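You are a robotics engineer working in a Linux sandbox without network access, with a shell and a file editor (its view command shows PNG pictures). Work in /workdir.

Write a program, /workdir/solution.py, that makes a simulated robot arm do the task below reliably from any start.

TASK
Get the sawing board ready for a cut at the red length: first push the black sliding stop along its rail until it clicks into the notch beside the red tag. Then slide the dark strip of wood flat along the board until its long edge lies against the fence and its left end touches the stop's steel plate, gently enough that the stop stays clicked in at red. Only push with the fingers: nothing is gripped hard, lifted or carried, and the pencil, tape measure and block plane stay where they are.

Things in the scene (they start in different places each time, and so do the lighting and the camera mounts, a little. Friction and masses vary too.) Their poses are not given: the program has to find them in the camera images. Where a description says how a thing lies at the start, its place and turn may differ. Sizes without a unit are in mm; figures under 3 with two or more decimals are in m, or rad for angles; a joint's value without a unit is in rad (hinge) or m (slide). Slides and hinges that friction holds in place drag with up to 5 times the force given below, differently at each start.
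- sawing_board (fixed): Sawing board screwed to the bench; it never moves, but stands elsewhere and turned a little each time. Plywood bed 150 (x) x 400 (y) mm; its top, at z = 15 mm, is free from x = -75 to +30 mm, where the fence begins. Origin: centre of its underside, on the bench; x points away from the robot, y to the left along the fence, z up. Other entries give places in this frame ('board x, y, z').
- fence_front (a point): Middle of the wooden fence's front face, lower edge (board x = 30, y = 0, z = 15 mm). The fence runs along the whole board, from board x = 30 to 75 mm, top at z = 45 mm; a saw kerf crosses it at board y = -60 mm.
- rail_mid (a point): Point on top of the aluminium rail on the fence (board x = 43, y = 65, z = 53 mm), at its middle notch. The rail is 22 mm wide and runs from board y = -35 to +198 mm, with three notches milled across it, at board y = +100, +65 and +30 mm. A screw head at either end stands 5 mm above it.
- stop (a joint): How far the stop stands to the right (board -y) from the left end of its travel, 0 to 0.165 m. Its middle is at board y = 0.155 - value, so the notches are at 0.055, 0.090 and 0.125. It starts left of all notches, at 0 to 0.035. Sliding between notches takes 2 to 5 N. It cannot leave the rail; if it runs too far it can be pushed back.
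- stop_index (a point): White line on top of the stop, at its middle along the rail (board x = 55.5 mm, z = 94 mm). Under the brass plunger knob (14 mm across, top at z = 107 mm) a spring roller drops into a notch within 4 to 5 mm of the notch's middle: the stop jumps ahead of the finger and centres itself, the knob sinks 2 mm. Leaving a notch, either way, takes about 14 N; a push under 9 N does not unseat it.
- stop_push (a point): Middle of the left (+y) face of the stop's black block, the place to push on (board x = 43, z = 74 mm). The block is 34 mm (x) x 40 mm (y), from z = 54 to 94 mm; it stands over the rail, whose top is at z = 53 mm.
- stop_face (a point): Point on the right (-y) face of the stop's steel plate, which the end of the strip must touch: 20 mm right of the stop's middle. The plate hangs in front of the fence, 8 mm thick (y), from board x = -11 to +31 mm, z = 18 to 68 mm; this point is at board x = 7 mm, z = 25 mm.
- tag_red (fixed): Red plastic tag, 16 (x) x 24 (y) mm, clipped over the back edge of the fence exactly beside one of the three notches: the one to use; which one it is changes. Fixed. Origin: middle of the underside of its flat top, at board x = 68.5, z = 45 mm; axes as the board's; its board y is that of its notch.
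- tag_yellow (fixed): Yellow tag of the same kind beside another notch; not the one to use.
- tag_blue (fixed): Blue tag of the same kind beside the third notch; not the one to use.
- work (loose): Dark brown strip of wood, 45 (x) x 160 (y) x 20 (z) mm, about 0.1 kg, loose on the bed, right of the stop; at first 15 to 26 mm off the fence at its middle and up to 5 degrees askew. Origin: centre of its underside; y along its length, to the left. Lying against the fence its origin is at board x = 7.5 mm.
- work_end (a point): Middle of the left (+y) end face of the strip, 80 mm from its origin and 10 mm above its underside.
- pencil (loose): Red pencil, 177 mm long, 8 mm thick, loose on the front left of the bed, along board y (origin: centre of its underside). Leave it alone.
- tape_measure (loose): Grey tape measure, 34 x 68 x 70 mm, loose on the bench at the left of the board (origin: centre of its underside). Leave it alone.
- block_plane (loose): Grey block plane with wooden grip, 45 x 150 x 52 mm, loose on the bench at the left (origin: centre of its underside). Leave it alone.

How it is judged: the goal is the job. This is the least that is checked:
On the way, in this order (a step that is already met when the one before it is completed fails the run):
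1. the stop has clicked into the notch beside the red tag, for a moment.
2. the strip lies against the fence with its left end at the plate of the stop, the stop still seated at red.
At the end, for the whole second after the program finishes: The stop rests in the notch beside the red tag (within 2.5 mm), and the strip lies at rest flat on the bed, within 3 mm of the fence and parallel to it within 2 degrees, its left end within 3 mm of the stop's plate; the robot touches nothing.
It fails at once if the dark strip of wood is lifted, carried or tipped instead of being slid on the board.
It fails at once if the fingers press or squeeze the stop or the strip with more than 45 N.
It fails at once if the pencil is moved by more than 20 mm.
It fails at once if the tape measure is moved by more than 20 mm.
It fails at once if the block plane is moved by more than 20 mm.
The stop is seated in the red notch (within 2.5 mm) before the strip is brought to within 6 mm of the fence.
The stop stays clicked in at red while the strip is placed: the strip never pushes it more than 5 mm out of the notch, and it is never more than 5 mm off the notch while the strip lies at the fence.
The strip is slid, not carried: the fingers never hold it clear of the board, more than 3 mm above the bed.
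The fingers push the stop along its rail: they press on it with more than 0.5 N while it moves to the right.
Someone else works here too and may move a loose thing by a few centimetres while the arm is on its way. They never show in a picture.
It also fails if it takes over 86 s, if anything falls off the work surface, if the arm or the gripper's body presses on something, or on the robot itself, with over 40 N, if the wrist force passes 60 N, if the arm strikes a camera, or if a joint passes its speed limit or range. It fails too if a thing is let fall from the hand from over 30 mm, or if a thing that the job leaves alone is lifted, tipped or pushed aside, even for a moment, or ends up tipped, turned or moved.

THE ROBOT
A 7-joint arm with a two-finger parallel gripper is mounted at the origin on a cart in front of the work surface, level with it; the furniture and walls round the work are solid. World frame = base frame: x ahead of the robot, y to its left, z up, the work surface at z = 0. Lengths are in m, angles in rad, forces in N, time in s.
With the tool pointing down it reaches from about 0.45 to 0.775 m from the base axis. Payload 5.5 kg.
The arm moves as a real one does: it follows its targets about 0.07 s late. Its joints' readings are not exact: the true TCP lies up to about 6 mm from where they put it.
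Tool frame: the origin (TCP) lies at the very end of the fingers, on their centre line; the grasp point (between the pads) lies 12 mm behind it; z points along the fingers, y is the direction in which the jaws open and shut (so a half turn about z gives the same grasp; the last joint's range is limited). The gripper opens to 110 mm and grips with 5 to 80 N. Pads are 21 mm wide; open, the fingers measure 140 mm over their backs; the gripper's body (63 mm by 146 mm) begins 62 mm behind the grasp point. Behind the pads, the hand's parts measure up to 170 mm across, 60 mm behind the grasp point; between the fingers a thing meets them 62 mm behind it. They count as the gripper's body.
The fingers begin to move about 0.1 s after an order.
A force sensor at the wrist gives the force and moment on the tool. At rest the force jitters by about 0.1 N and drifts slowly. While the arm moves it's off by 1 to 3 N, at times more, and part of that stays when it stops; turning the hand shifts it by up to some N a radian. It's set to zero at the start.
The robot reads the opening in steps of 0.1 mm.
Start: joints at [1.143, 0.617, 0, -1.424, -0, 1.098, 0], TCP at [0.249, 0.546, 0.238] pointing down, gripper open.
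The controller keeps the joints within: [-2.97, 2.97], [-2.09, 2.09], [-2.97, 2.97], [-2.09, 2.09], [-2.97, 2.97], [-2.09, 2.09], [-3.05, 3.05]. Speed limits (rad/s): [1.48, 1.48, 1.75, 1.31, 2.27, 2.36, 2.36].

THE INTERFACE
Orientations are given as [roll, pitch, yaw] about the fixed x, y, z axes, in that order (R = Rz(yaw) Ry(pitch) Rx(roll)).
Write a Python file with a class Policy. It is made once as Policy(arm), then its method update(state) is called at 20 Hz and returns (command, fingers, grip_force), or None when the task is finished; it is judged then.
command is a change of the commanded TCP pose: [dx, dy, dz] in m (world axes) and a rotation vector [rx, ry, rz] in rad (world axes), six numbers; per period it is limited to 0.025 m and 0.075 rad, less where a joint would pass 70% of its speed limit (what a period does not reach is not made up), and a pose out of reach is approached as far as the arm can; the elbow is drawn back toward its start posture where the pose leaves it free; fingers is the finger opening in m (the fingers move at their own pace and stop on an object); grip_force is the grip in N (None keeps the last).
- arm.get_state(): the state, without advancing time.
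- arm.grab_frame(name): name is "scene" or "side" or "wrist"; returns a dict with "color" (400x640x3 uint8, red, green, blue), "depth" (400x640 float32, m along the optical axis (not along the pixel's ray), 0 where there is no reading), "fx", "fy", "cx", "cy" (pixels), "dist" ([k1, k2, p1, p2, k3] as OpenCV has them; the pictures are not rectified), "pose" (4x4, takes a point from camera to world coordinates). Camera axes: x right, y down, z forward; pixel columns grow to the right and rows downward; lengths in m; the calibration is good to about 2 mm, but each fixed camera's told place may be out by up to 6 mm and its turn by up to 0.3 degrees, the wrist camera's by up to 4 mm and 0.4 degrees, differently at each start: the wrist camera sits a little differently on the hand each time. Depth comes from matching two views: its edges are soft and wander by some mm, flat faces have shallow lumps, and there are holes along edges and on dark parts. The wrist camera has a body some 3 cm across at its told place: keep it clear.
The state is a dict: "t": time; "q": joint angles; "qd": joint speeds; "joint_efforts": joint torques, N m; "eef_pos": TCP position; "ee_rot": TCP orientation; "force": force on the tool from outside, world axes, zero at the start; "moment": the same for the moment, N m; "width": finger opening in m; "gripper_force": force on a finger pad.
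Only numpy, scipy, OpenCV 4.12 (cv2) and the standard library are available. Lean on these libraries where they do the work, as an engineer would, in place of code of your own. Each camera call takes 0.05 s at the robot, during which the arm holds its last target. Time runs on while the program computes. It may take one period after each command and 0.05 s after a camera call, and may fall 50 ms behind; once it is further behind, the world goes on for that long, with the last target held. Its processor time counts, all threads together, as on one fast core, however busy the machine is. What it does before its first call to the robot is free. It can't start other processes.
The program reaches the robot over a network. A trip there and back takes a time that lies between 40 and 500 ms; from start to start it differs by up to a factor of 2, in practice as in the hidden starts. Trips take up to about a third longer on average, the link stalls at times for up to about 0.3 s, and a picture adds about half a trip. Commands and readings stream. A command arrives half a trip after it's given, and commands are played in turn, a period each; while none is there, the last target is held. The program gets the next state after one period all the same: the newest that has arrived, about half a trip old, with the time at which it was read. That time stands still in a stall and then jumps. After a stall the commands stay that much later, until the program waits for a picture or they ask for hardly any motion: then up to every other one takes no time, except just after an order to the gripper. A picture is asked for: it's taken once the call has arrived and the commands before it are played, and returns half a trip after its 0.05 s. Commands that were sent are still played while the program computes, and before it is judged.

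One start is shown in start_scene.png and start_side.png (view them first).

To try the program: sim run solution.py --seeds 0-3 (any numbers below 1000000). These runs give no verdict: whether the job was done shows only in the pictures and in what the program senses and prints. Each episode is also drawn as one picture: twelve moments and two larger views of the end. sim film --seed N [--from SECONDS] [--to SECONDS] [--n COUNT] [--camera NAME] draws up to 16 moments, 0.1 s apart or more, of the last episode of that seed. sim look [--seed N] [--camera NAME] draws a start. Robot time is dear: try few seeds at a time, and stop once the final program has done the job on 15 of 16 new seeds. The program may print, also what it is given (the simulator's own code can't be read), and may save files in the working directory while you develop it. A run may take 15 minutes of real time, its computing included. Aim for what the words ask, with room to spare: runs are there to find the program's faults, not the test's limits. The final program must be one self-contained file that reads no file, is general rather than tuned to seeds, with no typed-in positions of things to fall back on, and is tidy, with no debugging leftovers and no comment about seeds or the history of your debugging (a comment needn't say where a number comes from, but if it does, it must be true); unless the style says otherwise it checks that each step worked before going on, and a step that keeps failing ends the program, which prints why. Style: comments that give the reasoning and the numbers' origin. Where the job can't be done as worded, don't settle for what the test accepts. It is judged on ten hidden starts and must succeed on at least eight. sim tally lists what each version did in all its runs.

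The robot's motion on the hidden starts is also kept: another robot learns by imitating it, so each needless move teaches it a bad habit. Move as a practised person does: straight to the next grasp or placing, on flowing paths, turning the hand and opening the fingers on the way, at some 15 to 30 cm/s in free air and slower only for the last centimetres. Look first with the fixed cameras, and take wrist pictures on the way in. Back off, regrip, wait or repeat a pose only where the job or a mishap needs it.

View /workdir/start_scene.png

View /workdir/start_side.png

```bash
cd /workdir; ls -la; sim --help; sim run --help; sim look --help; sim film --help; nproc; python3 -V
```

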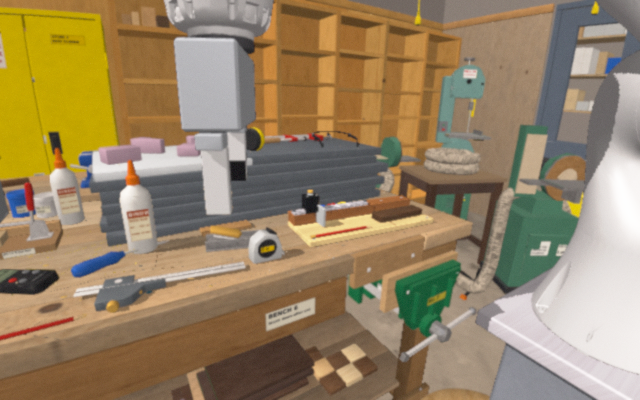

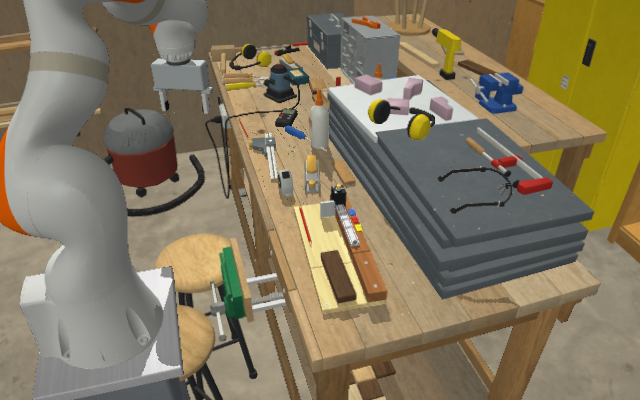

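```text
total 740
drwxr-xr-x  3 agent agent   4096 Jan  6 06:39 .
drwxr-xr-x 23 root  root    4096 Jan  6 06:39 ..
drwxr-xr-x  2 agent agent   4096 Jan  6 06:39 pics
-rw-r--r--  1 agent agent 387065 Jan  1  1970 start_scene.png
-rw-r--r--  1 agent agent 352423 Jan  1  1970 start_side.png
usage: sim [-h] {run,look,film,tally} ...

positional arguments:
  {run,look,film,tally}

options:
  -h, --help            show this help message and exit
usage: sim run [-h] [--seeds SEEDS] [--film] program

positional arguments:
  program

options:
  -h, --help     show this help message and exit
  --seeds SEEDS
  --film
usage: sim look [-h] [--seed SEED] [--camera CAMERA]

options:
  -h, --help       show this help message and exit
  --seed SEED
  --camera CAMERA
usage: sim film [-h] [--seed SEED] [--from START] [--to STOP] [--n N]
                [--camera CAMERA]

options:
  -h, --help       show this help message and exit
  --seed SEED
  --from START
  --to STOP
  --n N
  --camera CAMERA
4
Python 3.13.15
```

```bash
cd /workdir; mkdir -p dev; cat > dev/probe0.py <<'E'
import numpy as np, pickle, time, os
class Policy:
    def __init__(s, arm):
        s.arm=arm
    def update(s, st):
        d={'st':st}
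        for n in ['scene','side','wrist']:
            d[n]=s.arm.grab_frame(n)
            print(n, s.arm.get_state()['t'], {k:np.round(v,4).tolist() for k,v in d[n].items() if k not in('color','depth')})
        print(st)
        pickle.dump(d,open('/workdir/dev/start_%d.pkl'%(time.time()*1000),'wb'))
        return None
E
sim run dev/probe0.py --seeds 0-3; ls dev pics; sim look --seed 1 --camera wrist; python3 -c "import cv2,scipy,matplotlib"
```

```text
seed 0: ran (1.92 s)
  peaks (forces smoothed over 0.04 s; joint_speed as a share of its limit): {'wrist_N': 0.02, 'joint_speed': 0.0}
  printed:
    scene 0.1417 {'fx': 314.8922, 'fy': 314.8922, 'cx': 322.1707, 'cy': 200.4335, 'dist': [-0.0562, 0.0, 0.0, 0.0, 0.0], 'pose': [[-0.5797, -0.2031, 0.7891, -0.1082], [-0.8144, 0.1769, -0.5527, 0.6389], [-0.0274, -0.9631, -0.2679, 0.3024], [0.0, 0.0, 0.0, 1.0]]}
    side 0.3667 {'fx': 502.3134, 'fy': 502.3134, 'cx': 329.3678, 'cy': 202.2511, 'dist': [-0.1047, 0.0, 0.0, 0.0, 0.0], 'pose': [[0.9482, -0.2041, 0.2435, 0.2424], [-0.3171, -0.5608, 0.7648, -0.8141], [-0.0195, -0.8024, -0.5965, 0.8647], [0.0, 0.0, 0.0, 1.0]]}
    wrist 0.575 {'fx': 448.5374, 'fy': 448.5374, 'cx': 319.455, 'cy': 203.7186, 'dist': [0.0121, 0.0, 0.0, 0.0, 0.0], 'pose': [[0.9097, -0.4006, -0.109, 0.272], [-0.4152, -0.8782, -0.2373, 0.6105], [-0.0007, 0.2611, -0.9653, 0.3753], [0.0, 0.0, 0.0, 1.0]]}
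    {'t': 0.0, 'q': array([ 1.14299881e+00,  6.17299487e-01,  2.20259435e-06, -1.42439931e+00,
            1.21943343e-07,  1.09829776e+00,  2.25059034e-06]), 'qd': array([-6.48848928e-04, -2.11522551e-04, -4.60328486e-04,  6.07545995e-05,
            3.65911418e-04,  9.35243178e-04,  6.03908226e-05]), 'joint_efforts': array([-4.14395611e-02, -6.02558408e+01, -4.76066333e-01,  2.46245278e+01,
           -6.36958796e-01,  1.62929963e-02,  4.04407497e-02]), 'eef_pos': array([0.24893071, 0.54595406, 0.2375108 ]), 'ee_rot': array([ 3.14159127e+00,  1.59609258e-03, -1.99859435e+00]), 'force': array([0., 0., 0.]), 'moment': array([-0.00175702, -0.0011365 , -0.00264283]), 'gripper_force': 0.0, 'width': 0.110476}
seed 1: ran (1.99 s)
  peaks (forces smoothed over 0.04 s; joint_speed as a share of its limit): {'wrist_N': 0.02, 'joint_speed': 0.0}
  printed:
    scene 0.1583 {'fx': 314.8922, 'fy': 314.8922, 'cx': 322.1707, 'cy': 200.4335, 'dist': [-0.0562, 0.0, 0.0, 0.0, 0.0], 'pose': [[-0.5491, -0.2255, 0.8047, -0.092], [-0.8357, 0.1544, -0.527, 0.6573], [-0.0054, -0.9619, -0.2733, 0.3051], [0.0, 0.0, 0.0, 1.0]]}
    side 0.4083 {'fx': 502.3134, 'fy': 502.3134, 'cx': 329.3678, 'cy': 202.2511, 'dist': [-0.1047, 0.0, 0.0, 0.0, 0.0], 'pose': [[0.9539, -0.1933, 0.2296, 0.26], [-0.3, -0.5918, 0.7482, -0.8091], [-0.0087, -0.7825, -0.6225, 0.8879], [0.0, 0.0, 0.0, 1.0]]}
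    wrist 0.6417 {'fx': 448.5374, 'fy': 448.5374, 'cx': 319.455, 'cy': 203.7186, 'dist': [0.0121, 0.0, 0.0, 0.0, 0.0], 'pose': [[0.9097, -0.4006, -0.109, 0.272], [-0.4152, -0.8782, -0.2373, 0.6105], [-0.0007, 0.2611, -0.9653, 0.3753], [0.0, 0.0, 0.0, 1.0]]}
    {'t': 0.0, 'q': array([ 1.14300025e+00,  6.17300801e-01,  2.03428028e-07, -1.42440074e+00,
            5.26894175e-07,  1.09830155e+00, -5.82859978e-07]), 'qd': array([-5.58673032e-04,  1.74919362e-05,  7.16191211e-04,  5.94230774e-04,
            4.43319015e-04,  4.67159880e-04,  2.37061838e-04]), 'joint_efforts': array([-3.55456896e-02, -6.02119848e+01, -4.54983154e-01,  2.46767335e+01,
           -5.97892427e-01,  3.31367733e-02,  3.97540826e-02]), 'eef_pos': array([0.24893007, 0.54595226, 0.2375095 ]), 'ee_rot': array([ 3.14159207e+00,  1.58956019e-03, -1.99859190e+00]), 'force': array([0., 0., 0.]), 'moment': array([ 0.00260797, -0.00596692,  0.00176537]), 'gripper_force': 0.0, 'width': 0.110476}
seed 2: ran (1.97 s)
  peaks (forces smoothed over 0.04 s; joint_speed as a share of its limit): {'wrist_N': 0.02, 'joint_speed': 0.0}
  printed:
    scene 0.2417 {'fx': 314.8922, 'fy': 314.8922, 'cx': 322.1707, 'cy': 200.4335, 'dist': [-0.0562, 0.0, 0.0, 0.0, 0.0], 'pose': [[-0.5615, -0.2325, 0.7942, -0.1128], [-0.8275, 0.1561, -0.5394, 0.6386], [0.0014, -0.96, -0.28, 0.311], [0.0, 0.0, 0.0, 1.0]]}
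    side 0.4083 {'fx': 502.3134, 'fy': 502.3134, 'cx': 329.3678, 'cy': 202.2511, 'dist': [-0.1047, 0.0, 0.0, 0.0, 0.0], 'pose': [[0.9527, -0.1899, 0.2372, 0.265], [-0.3035, -0.5587, 0.7719, -0.8142], [-0.014, -0.8074, -0.5899, 0.883], [0.0, 0.0, 0.0, 1.0]]}
    wrist 0.625 {'fx': 448.5374, 'fy': 448.5374, 'cx': 319.455, 'cy': 203.7186, 'dist': [0.0121, 0.0, 0.0, 0.0, 0.0], 'pose': [[0.9097, -0.4006, -0.109, 0.272], [-0.4152, -0.8782, -0.2373, 0.6105], [-0.0007, 0.2611, -0.9653, 0.3753], [0.0, 0.0, 0.0, 1.0]]}
    {'t': 0.0, 'q': array([ 1.14300218e+00,  6.17300850e-01,  1.12540792e-06, -1.42439945e+00,
           -1.03273753e-06,  1.09830270e+00,  3.72493075e-07]), 'qd': array([ 3.52226877e-04,  2.63533661e-04,  4.19938276e-04, -3.88813286e-04,
            3.67193756e-04,  1.52509110e-04,  4.64410711e-05]), 'joint_efforts': array([-4.22307402e-02, -6.02522397e+01, -5.20529416e-01,  2.46240494e+01,
           -6.24943977e-01,  1.92694407e-02, -6.99644947e-03]), 'eef_pos': array([0.24892901, 0.54595304, 0.23750993]), 'ee_rot': array([-3.14159239e+00,  1.58965429e-03, -1.99858946e+00]), 'force': array([0., 0., 0.]), 'moment': array([ 0.00065681,  0.00342662, -0.00186626]), 'gripper_force': 0.0, 'width': 0.110476}
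seed 3: ran (1.96 s)
  peaks (forces smoothed over 0.04 s; joint_speed as a share of its limit): {'wrist_N': 0.02, 'joint_speed': 0.0}
  printed:
    scene 0.1583 {'fx': 314.8922, 'fy': 314.8922, 'cx': 322.1707, 'cy': 200.4335, 'dist': [-0.0562, 0.0, 0.0, 0.0, 0.0], 'pose': [[-0.5443, -0.2373, 0.8046, -0.1033], [-0.8386, 0.127, -0.5298, 0.6503], [0.0235, -0.9631, -0.2681, 0.3152], [0.0, 0.0, 0.0, 1.0]]}
    side 0.375 {'fx': 502.3134, 'fy': 502.3134, 'cx': 329.3678, 'cy': 202.2511, 'dist': [-0.1047, 0.0, 0.0, 0.0, 0.0], 'pose': [[0.9557, -0.158, 0.2481, 0.242], [-0.2932, -0.5817, 0.7588, -0.8167], [0.0244, -0.7979, -0.6022, 0.8797], [0.0, 0.0, 0.0, 1.0]]}
    wrist 0.6083 {'fx': 448.5374, 'fy': 448.5374, 'cx': 319.455, 'cy': 203.7186, 'dist': [0.0121, 0.0, 0.0, 0.0, 0.0], 'pose': [[0.9097, -0.4006, -0.109, 0.272], [-0.4152, -0.8782, -0.2373, 0.6105], [-0.0007, 0.2611, -0.9653, 0.3753], [0.0, 0.0, 0.0, 1.0]]}
    {'t': 0.0, 'q': array([ 1.14300079e+00,  6.17300592e-01, -3.06379955e-07, -1.42439961e+00,
            2.45625547e-06,  1.09830080e+00,  8.24521656e-07]), 'qd': array([ 3.03364556e-05,  3.85239761e-04, -7.13123872e-05, -2.45234350e-04,
            6.84319340e-05, -3.76135483e-04, -3.39767378e-05]), 'joint_efforts': array([ 2.29453249e-03, -6.02335116e+01, -4.97632681e-01,  2.45839978e+01,
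           -6.26084153e-01,  4.47245643e-02,  4.89070177e-02]), 'eef_pos': array([0.24892991, 0.54595318, 0.23751003]), 'ee_rot': array([ 3.14159064e+00,  1.59165471e-03, -1.99859406e+00]), 'force': array([0., 0., 0.]), 'moment': array([-0.00173572, -0.00241296, -0.00368984]), 'gripper_force': 0.0, 'width': 0.110476}
4 run
dev:
probe0.py
start_1799217600298.pkl
start_1799217600654.pkl
start_1799217600728.pkl
start_1799217600735.pkl

pics:
picture: /workdir/pics/look_1.png
Traceback (most recent call last):
  File "<string>", line 1, in <module>
    import cv2,scipy,matplotlib
ModuleNotFoundError: No module named 'matplotlib'
```

```bash
cd /workdir; cat > dev/v0.py <<'E'
import pickle,glob,cv2,numpy as np
fs=sorted(glob.glob('dev/start_*.pkl'))
rows=[]
for f in fs:
    d=pickle.load(open(f,'rb'))
    print(d['side']['pose'][:3,3])
    r=[]
    for n,(x0,y0,w,h) in (('side',(260,160,160,170)),('scene',(270,160,180,110))):
        c=d[n]['color'][y0:y0+h,x0:x0+w,::-1]; z=d[n]['depth'][y0:y0+h,x0:x0+w]
        lo,hi=np.percentile(z[z>0],[2,90])
        zz=cv2.applyColorMap(np.clip((z-lo)/(hi-lo)*255,0,255).astype(np.uint8),cv2.COLORMAP_TURBO); zz[z==0]=0
        for im in (c,zz):
            im=cv2.resize(im,None,fx=2.7,fy=2.7,interpolation=cv2.INTER_CUBIC)
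            r.append(np.pad(im,((0,460-im.shape[0]),(0,0),(0,0))))
    rows.append(np.hstack(r))
cv2.imwrite('dev/a.png',np.vstack(rows))
E
python3 dev/v0.py
```

View /workdir/dev/a.png

View /workdir/pics/look_1.png

```text
[ 0.24237616 -0.81413237  0.86473337]
[ 0.25995847 -0.80914077  0.88793594]
[ 0.26503754 -0.81419342  0.88302301]
[ 0.24199015 -0.81665015  0.87971952]
```

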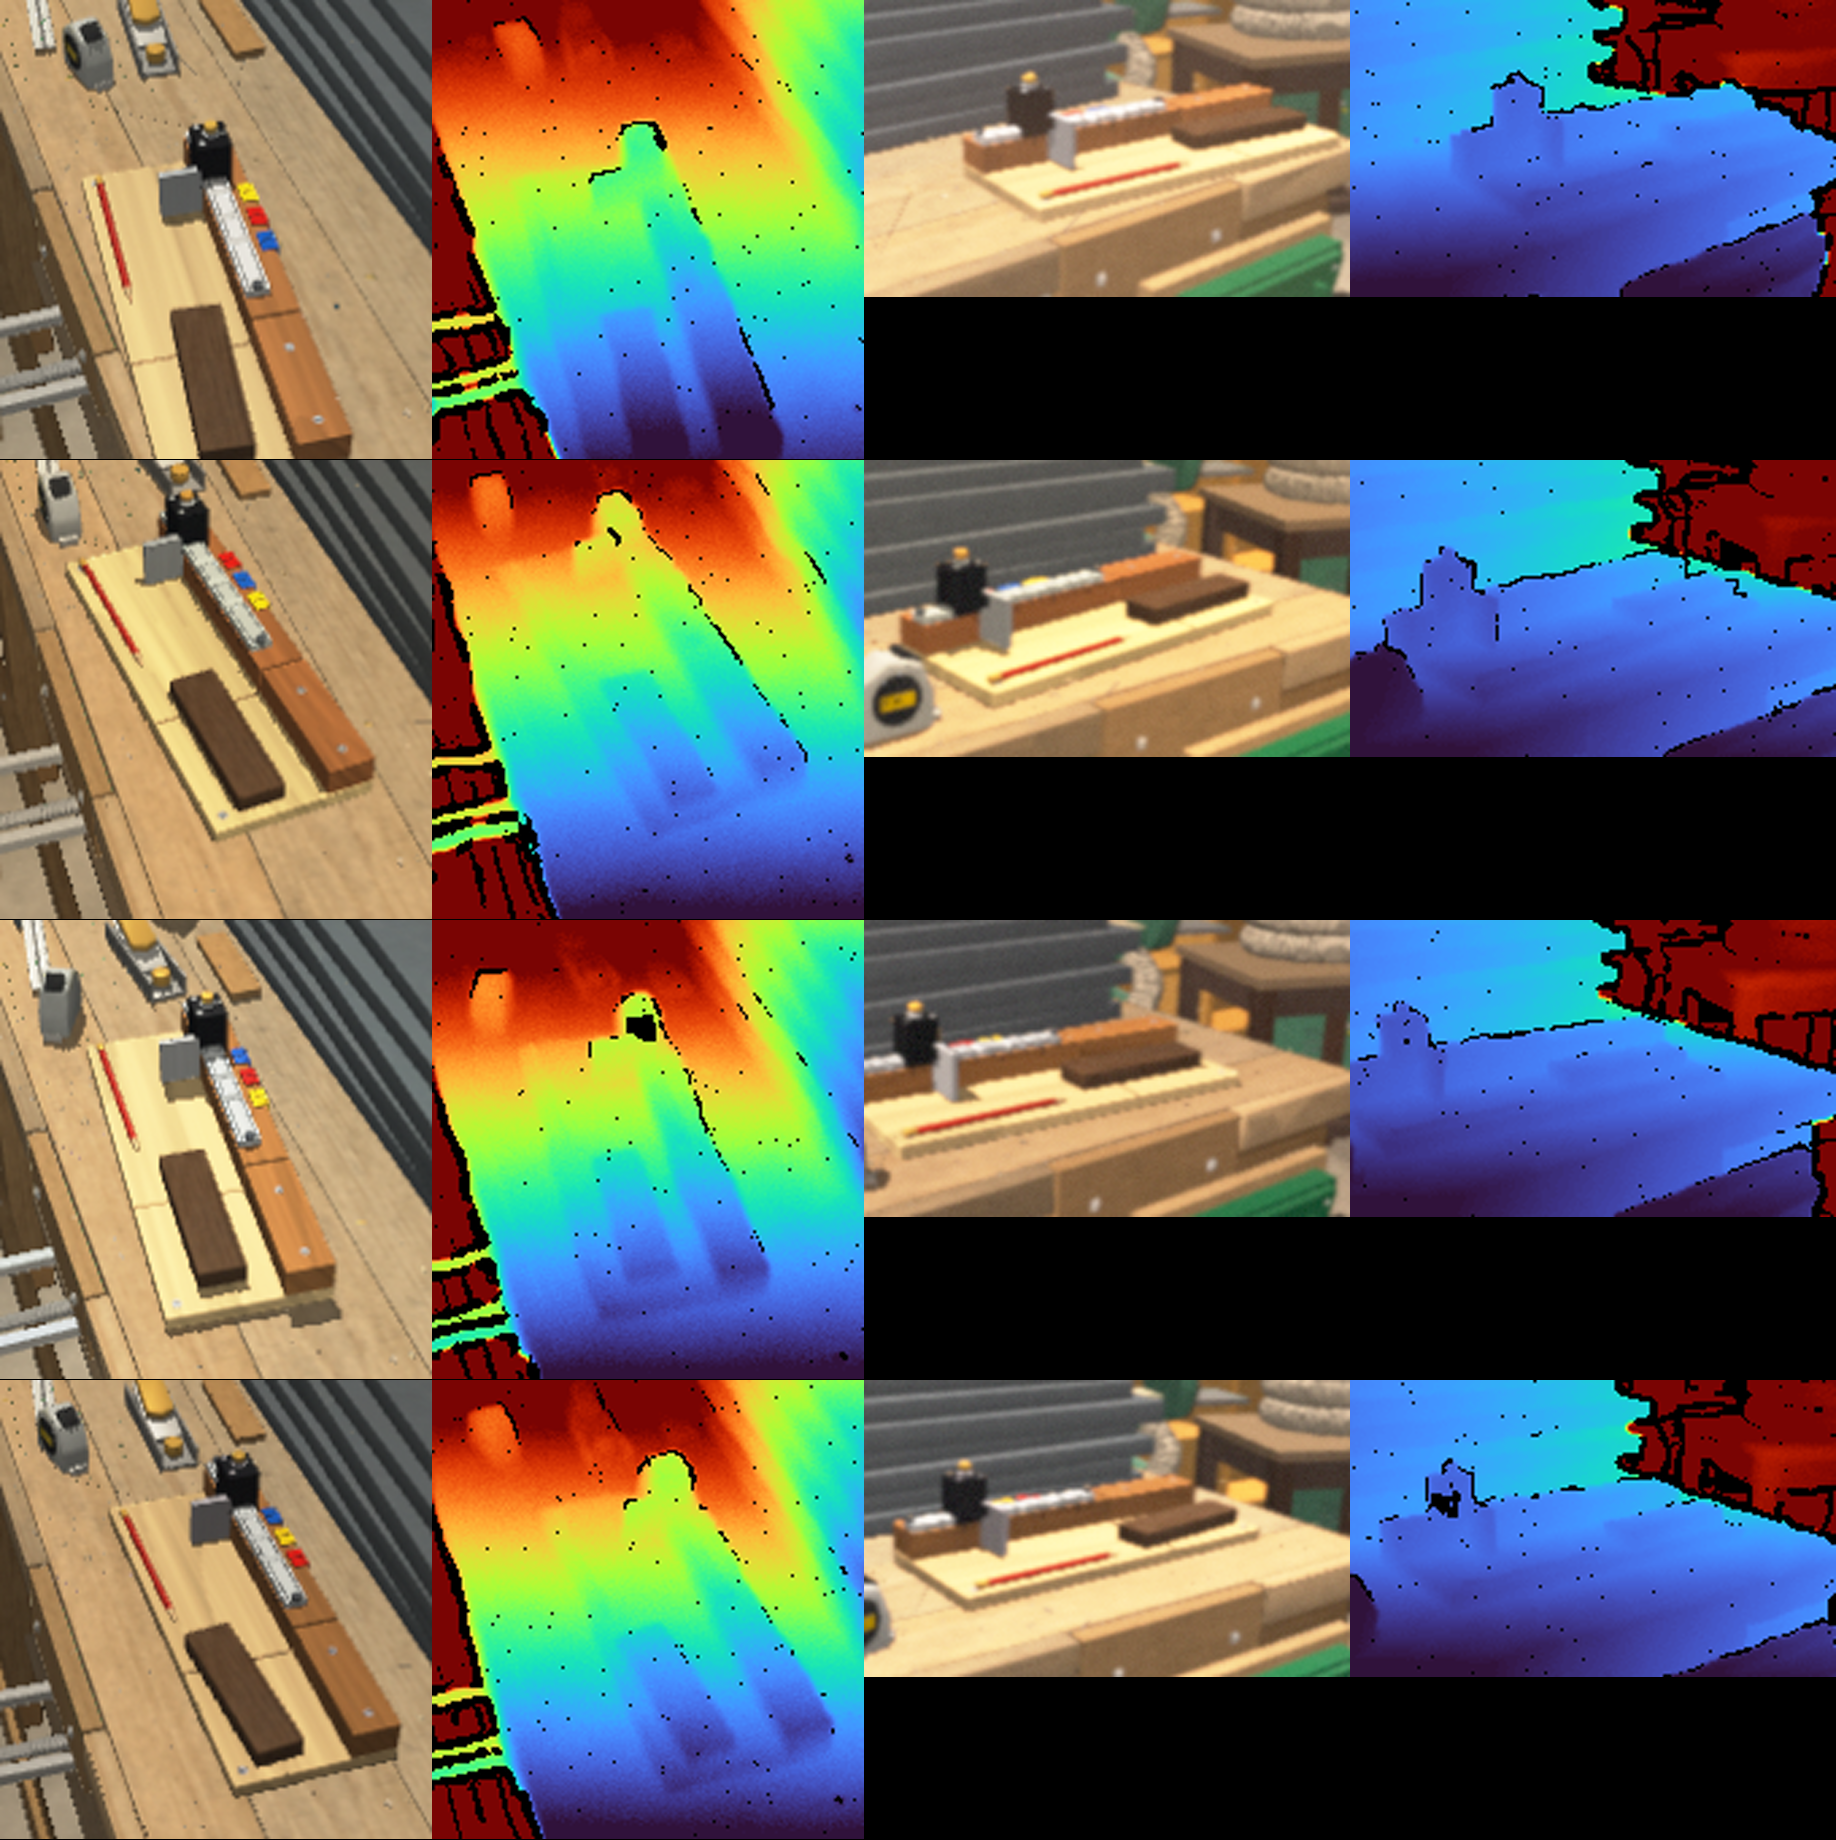

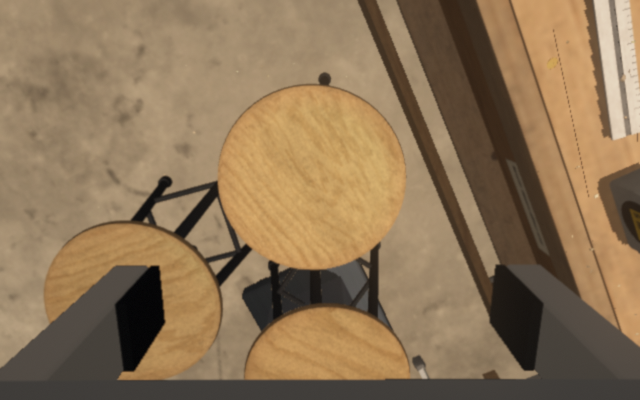

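```bash
cd /workdir; cat > dev/u.py <<'E'
import pickle,glob,cv2,numpy as np
def K(f): return np.array([[f['fx'],0,f['cx']],[0,f['fy'],f['cy']],[0,0,1.]])
def cloud(f):
    v,u=np.mgrid[:400,:640]
    n=cv2.undistortPoints(np.stack([u,v],-1).reshape(-1,1,2).astype(np.float64),K(f),np.array(f['dist'],float)).reshape(400,640,2)
    p=np.dstack([n,np.ones((400,640))])*f['depth'][...,None]
    return p@f['pose'][:3,:3].T+f['pose'][:3,3]
def proj(f,P):
    T=np.linalg.inv(f['pose']); q=P.reshape(-1,3)@T[:3,:3].T+T[:3,3]
    x=q[:,:2]/q[:,2:]; r=(x**2).sum(1,keepdims=True); x=x*(1+f['dist'][0]*r)
    return (x*[f['fx'],f['fy']]+[f['cx'],f['cy']]).reshape(P.shape[:-1]+(2,))
E
cat > dev/v1.py <<'E'
import sys; sys.path.insert(0,'dev')
from u import *
fs=sorted(glob.glob('dev/start_*.pkl'))
rows=[]
for f in fs:
    d=pickle.load(open(f,'rb'))
    im=np.zeros((500,600,3),np.uint8); h=np.full((500,600),-1.)
    for n in ('scene','side'):
        P=cloud(d[n]); ok=(d[n]['depth']>0)&(P[...,2]<.35)&(P[...,2]>-.03)
        p=P[ok]; c=d[n]['color'][ok]; o=np.argsort(p[:,2]); p=p[o];c=c[o]
        r=((1.1-p[:,0])/.002).astype(int); cc=((.7-p[:,1])/.002).astype(int)
        k=(r>=0)&(r<499)&(cc>=0)&(cc<599)
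        for a in (0,1):
          for b in (0,1):
            im[r[k]+a,cc[k]+b]=c[k][:,::-1]; h[r[k]+a,cc[k]+b]=p[k,2]
    hh=cv2.applyColorMap(np.clip(h/.25*255,0,255).astype(np.uint8),cv2.COLORMAP_TURBO); hh[h<-.5]=0
    for x in np.arange(.4,1.1,.1):
        cv2.line(hh,(0,int((1.1-x)/.002)),(600,int((1.1-x)/.002)),(255,255,255),1); cv2.putText(hh,'%.1f'%x,(0,int((1.1-x)/.002)),0,.4,(255,255,255))
    for y in np.arange(-.4,.7,.1):
        cv2.line(hh,(int((.7-y)/.002),0),(int((.7-y)/.002),400),(255,255,255),1);cv2.putText(hh,'%.1f'%y,(int((.7-y)/.002),390),0,.4,(255,255,255))
    rows.append(np.hstack([im,hh])[:400])
cv2.imwrite('dev/a.png',np.vstack(rows))
E
python3 dev/v1.py
```

View /workdir/dev/a.png

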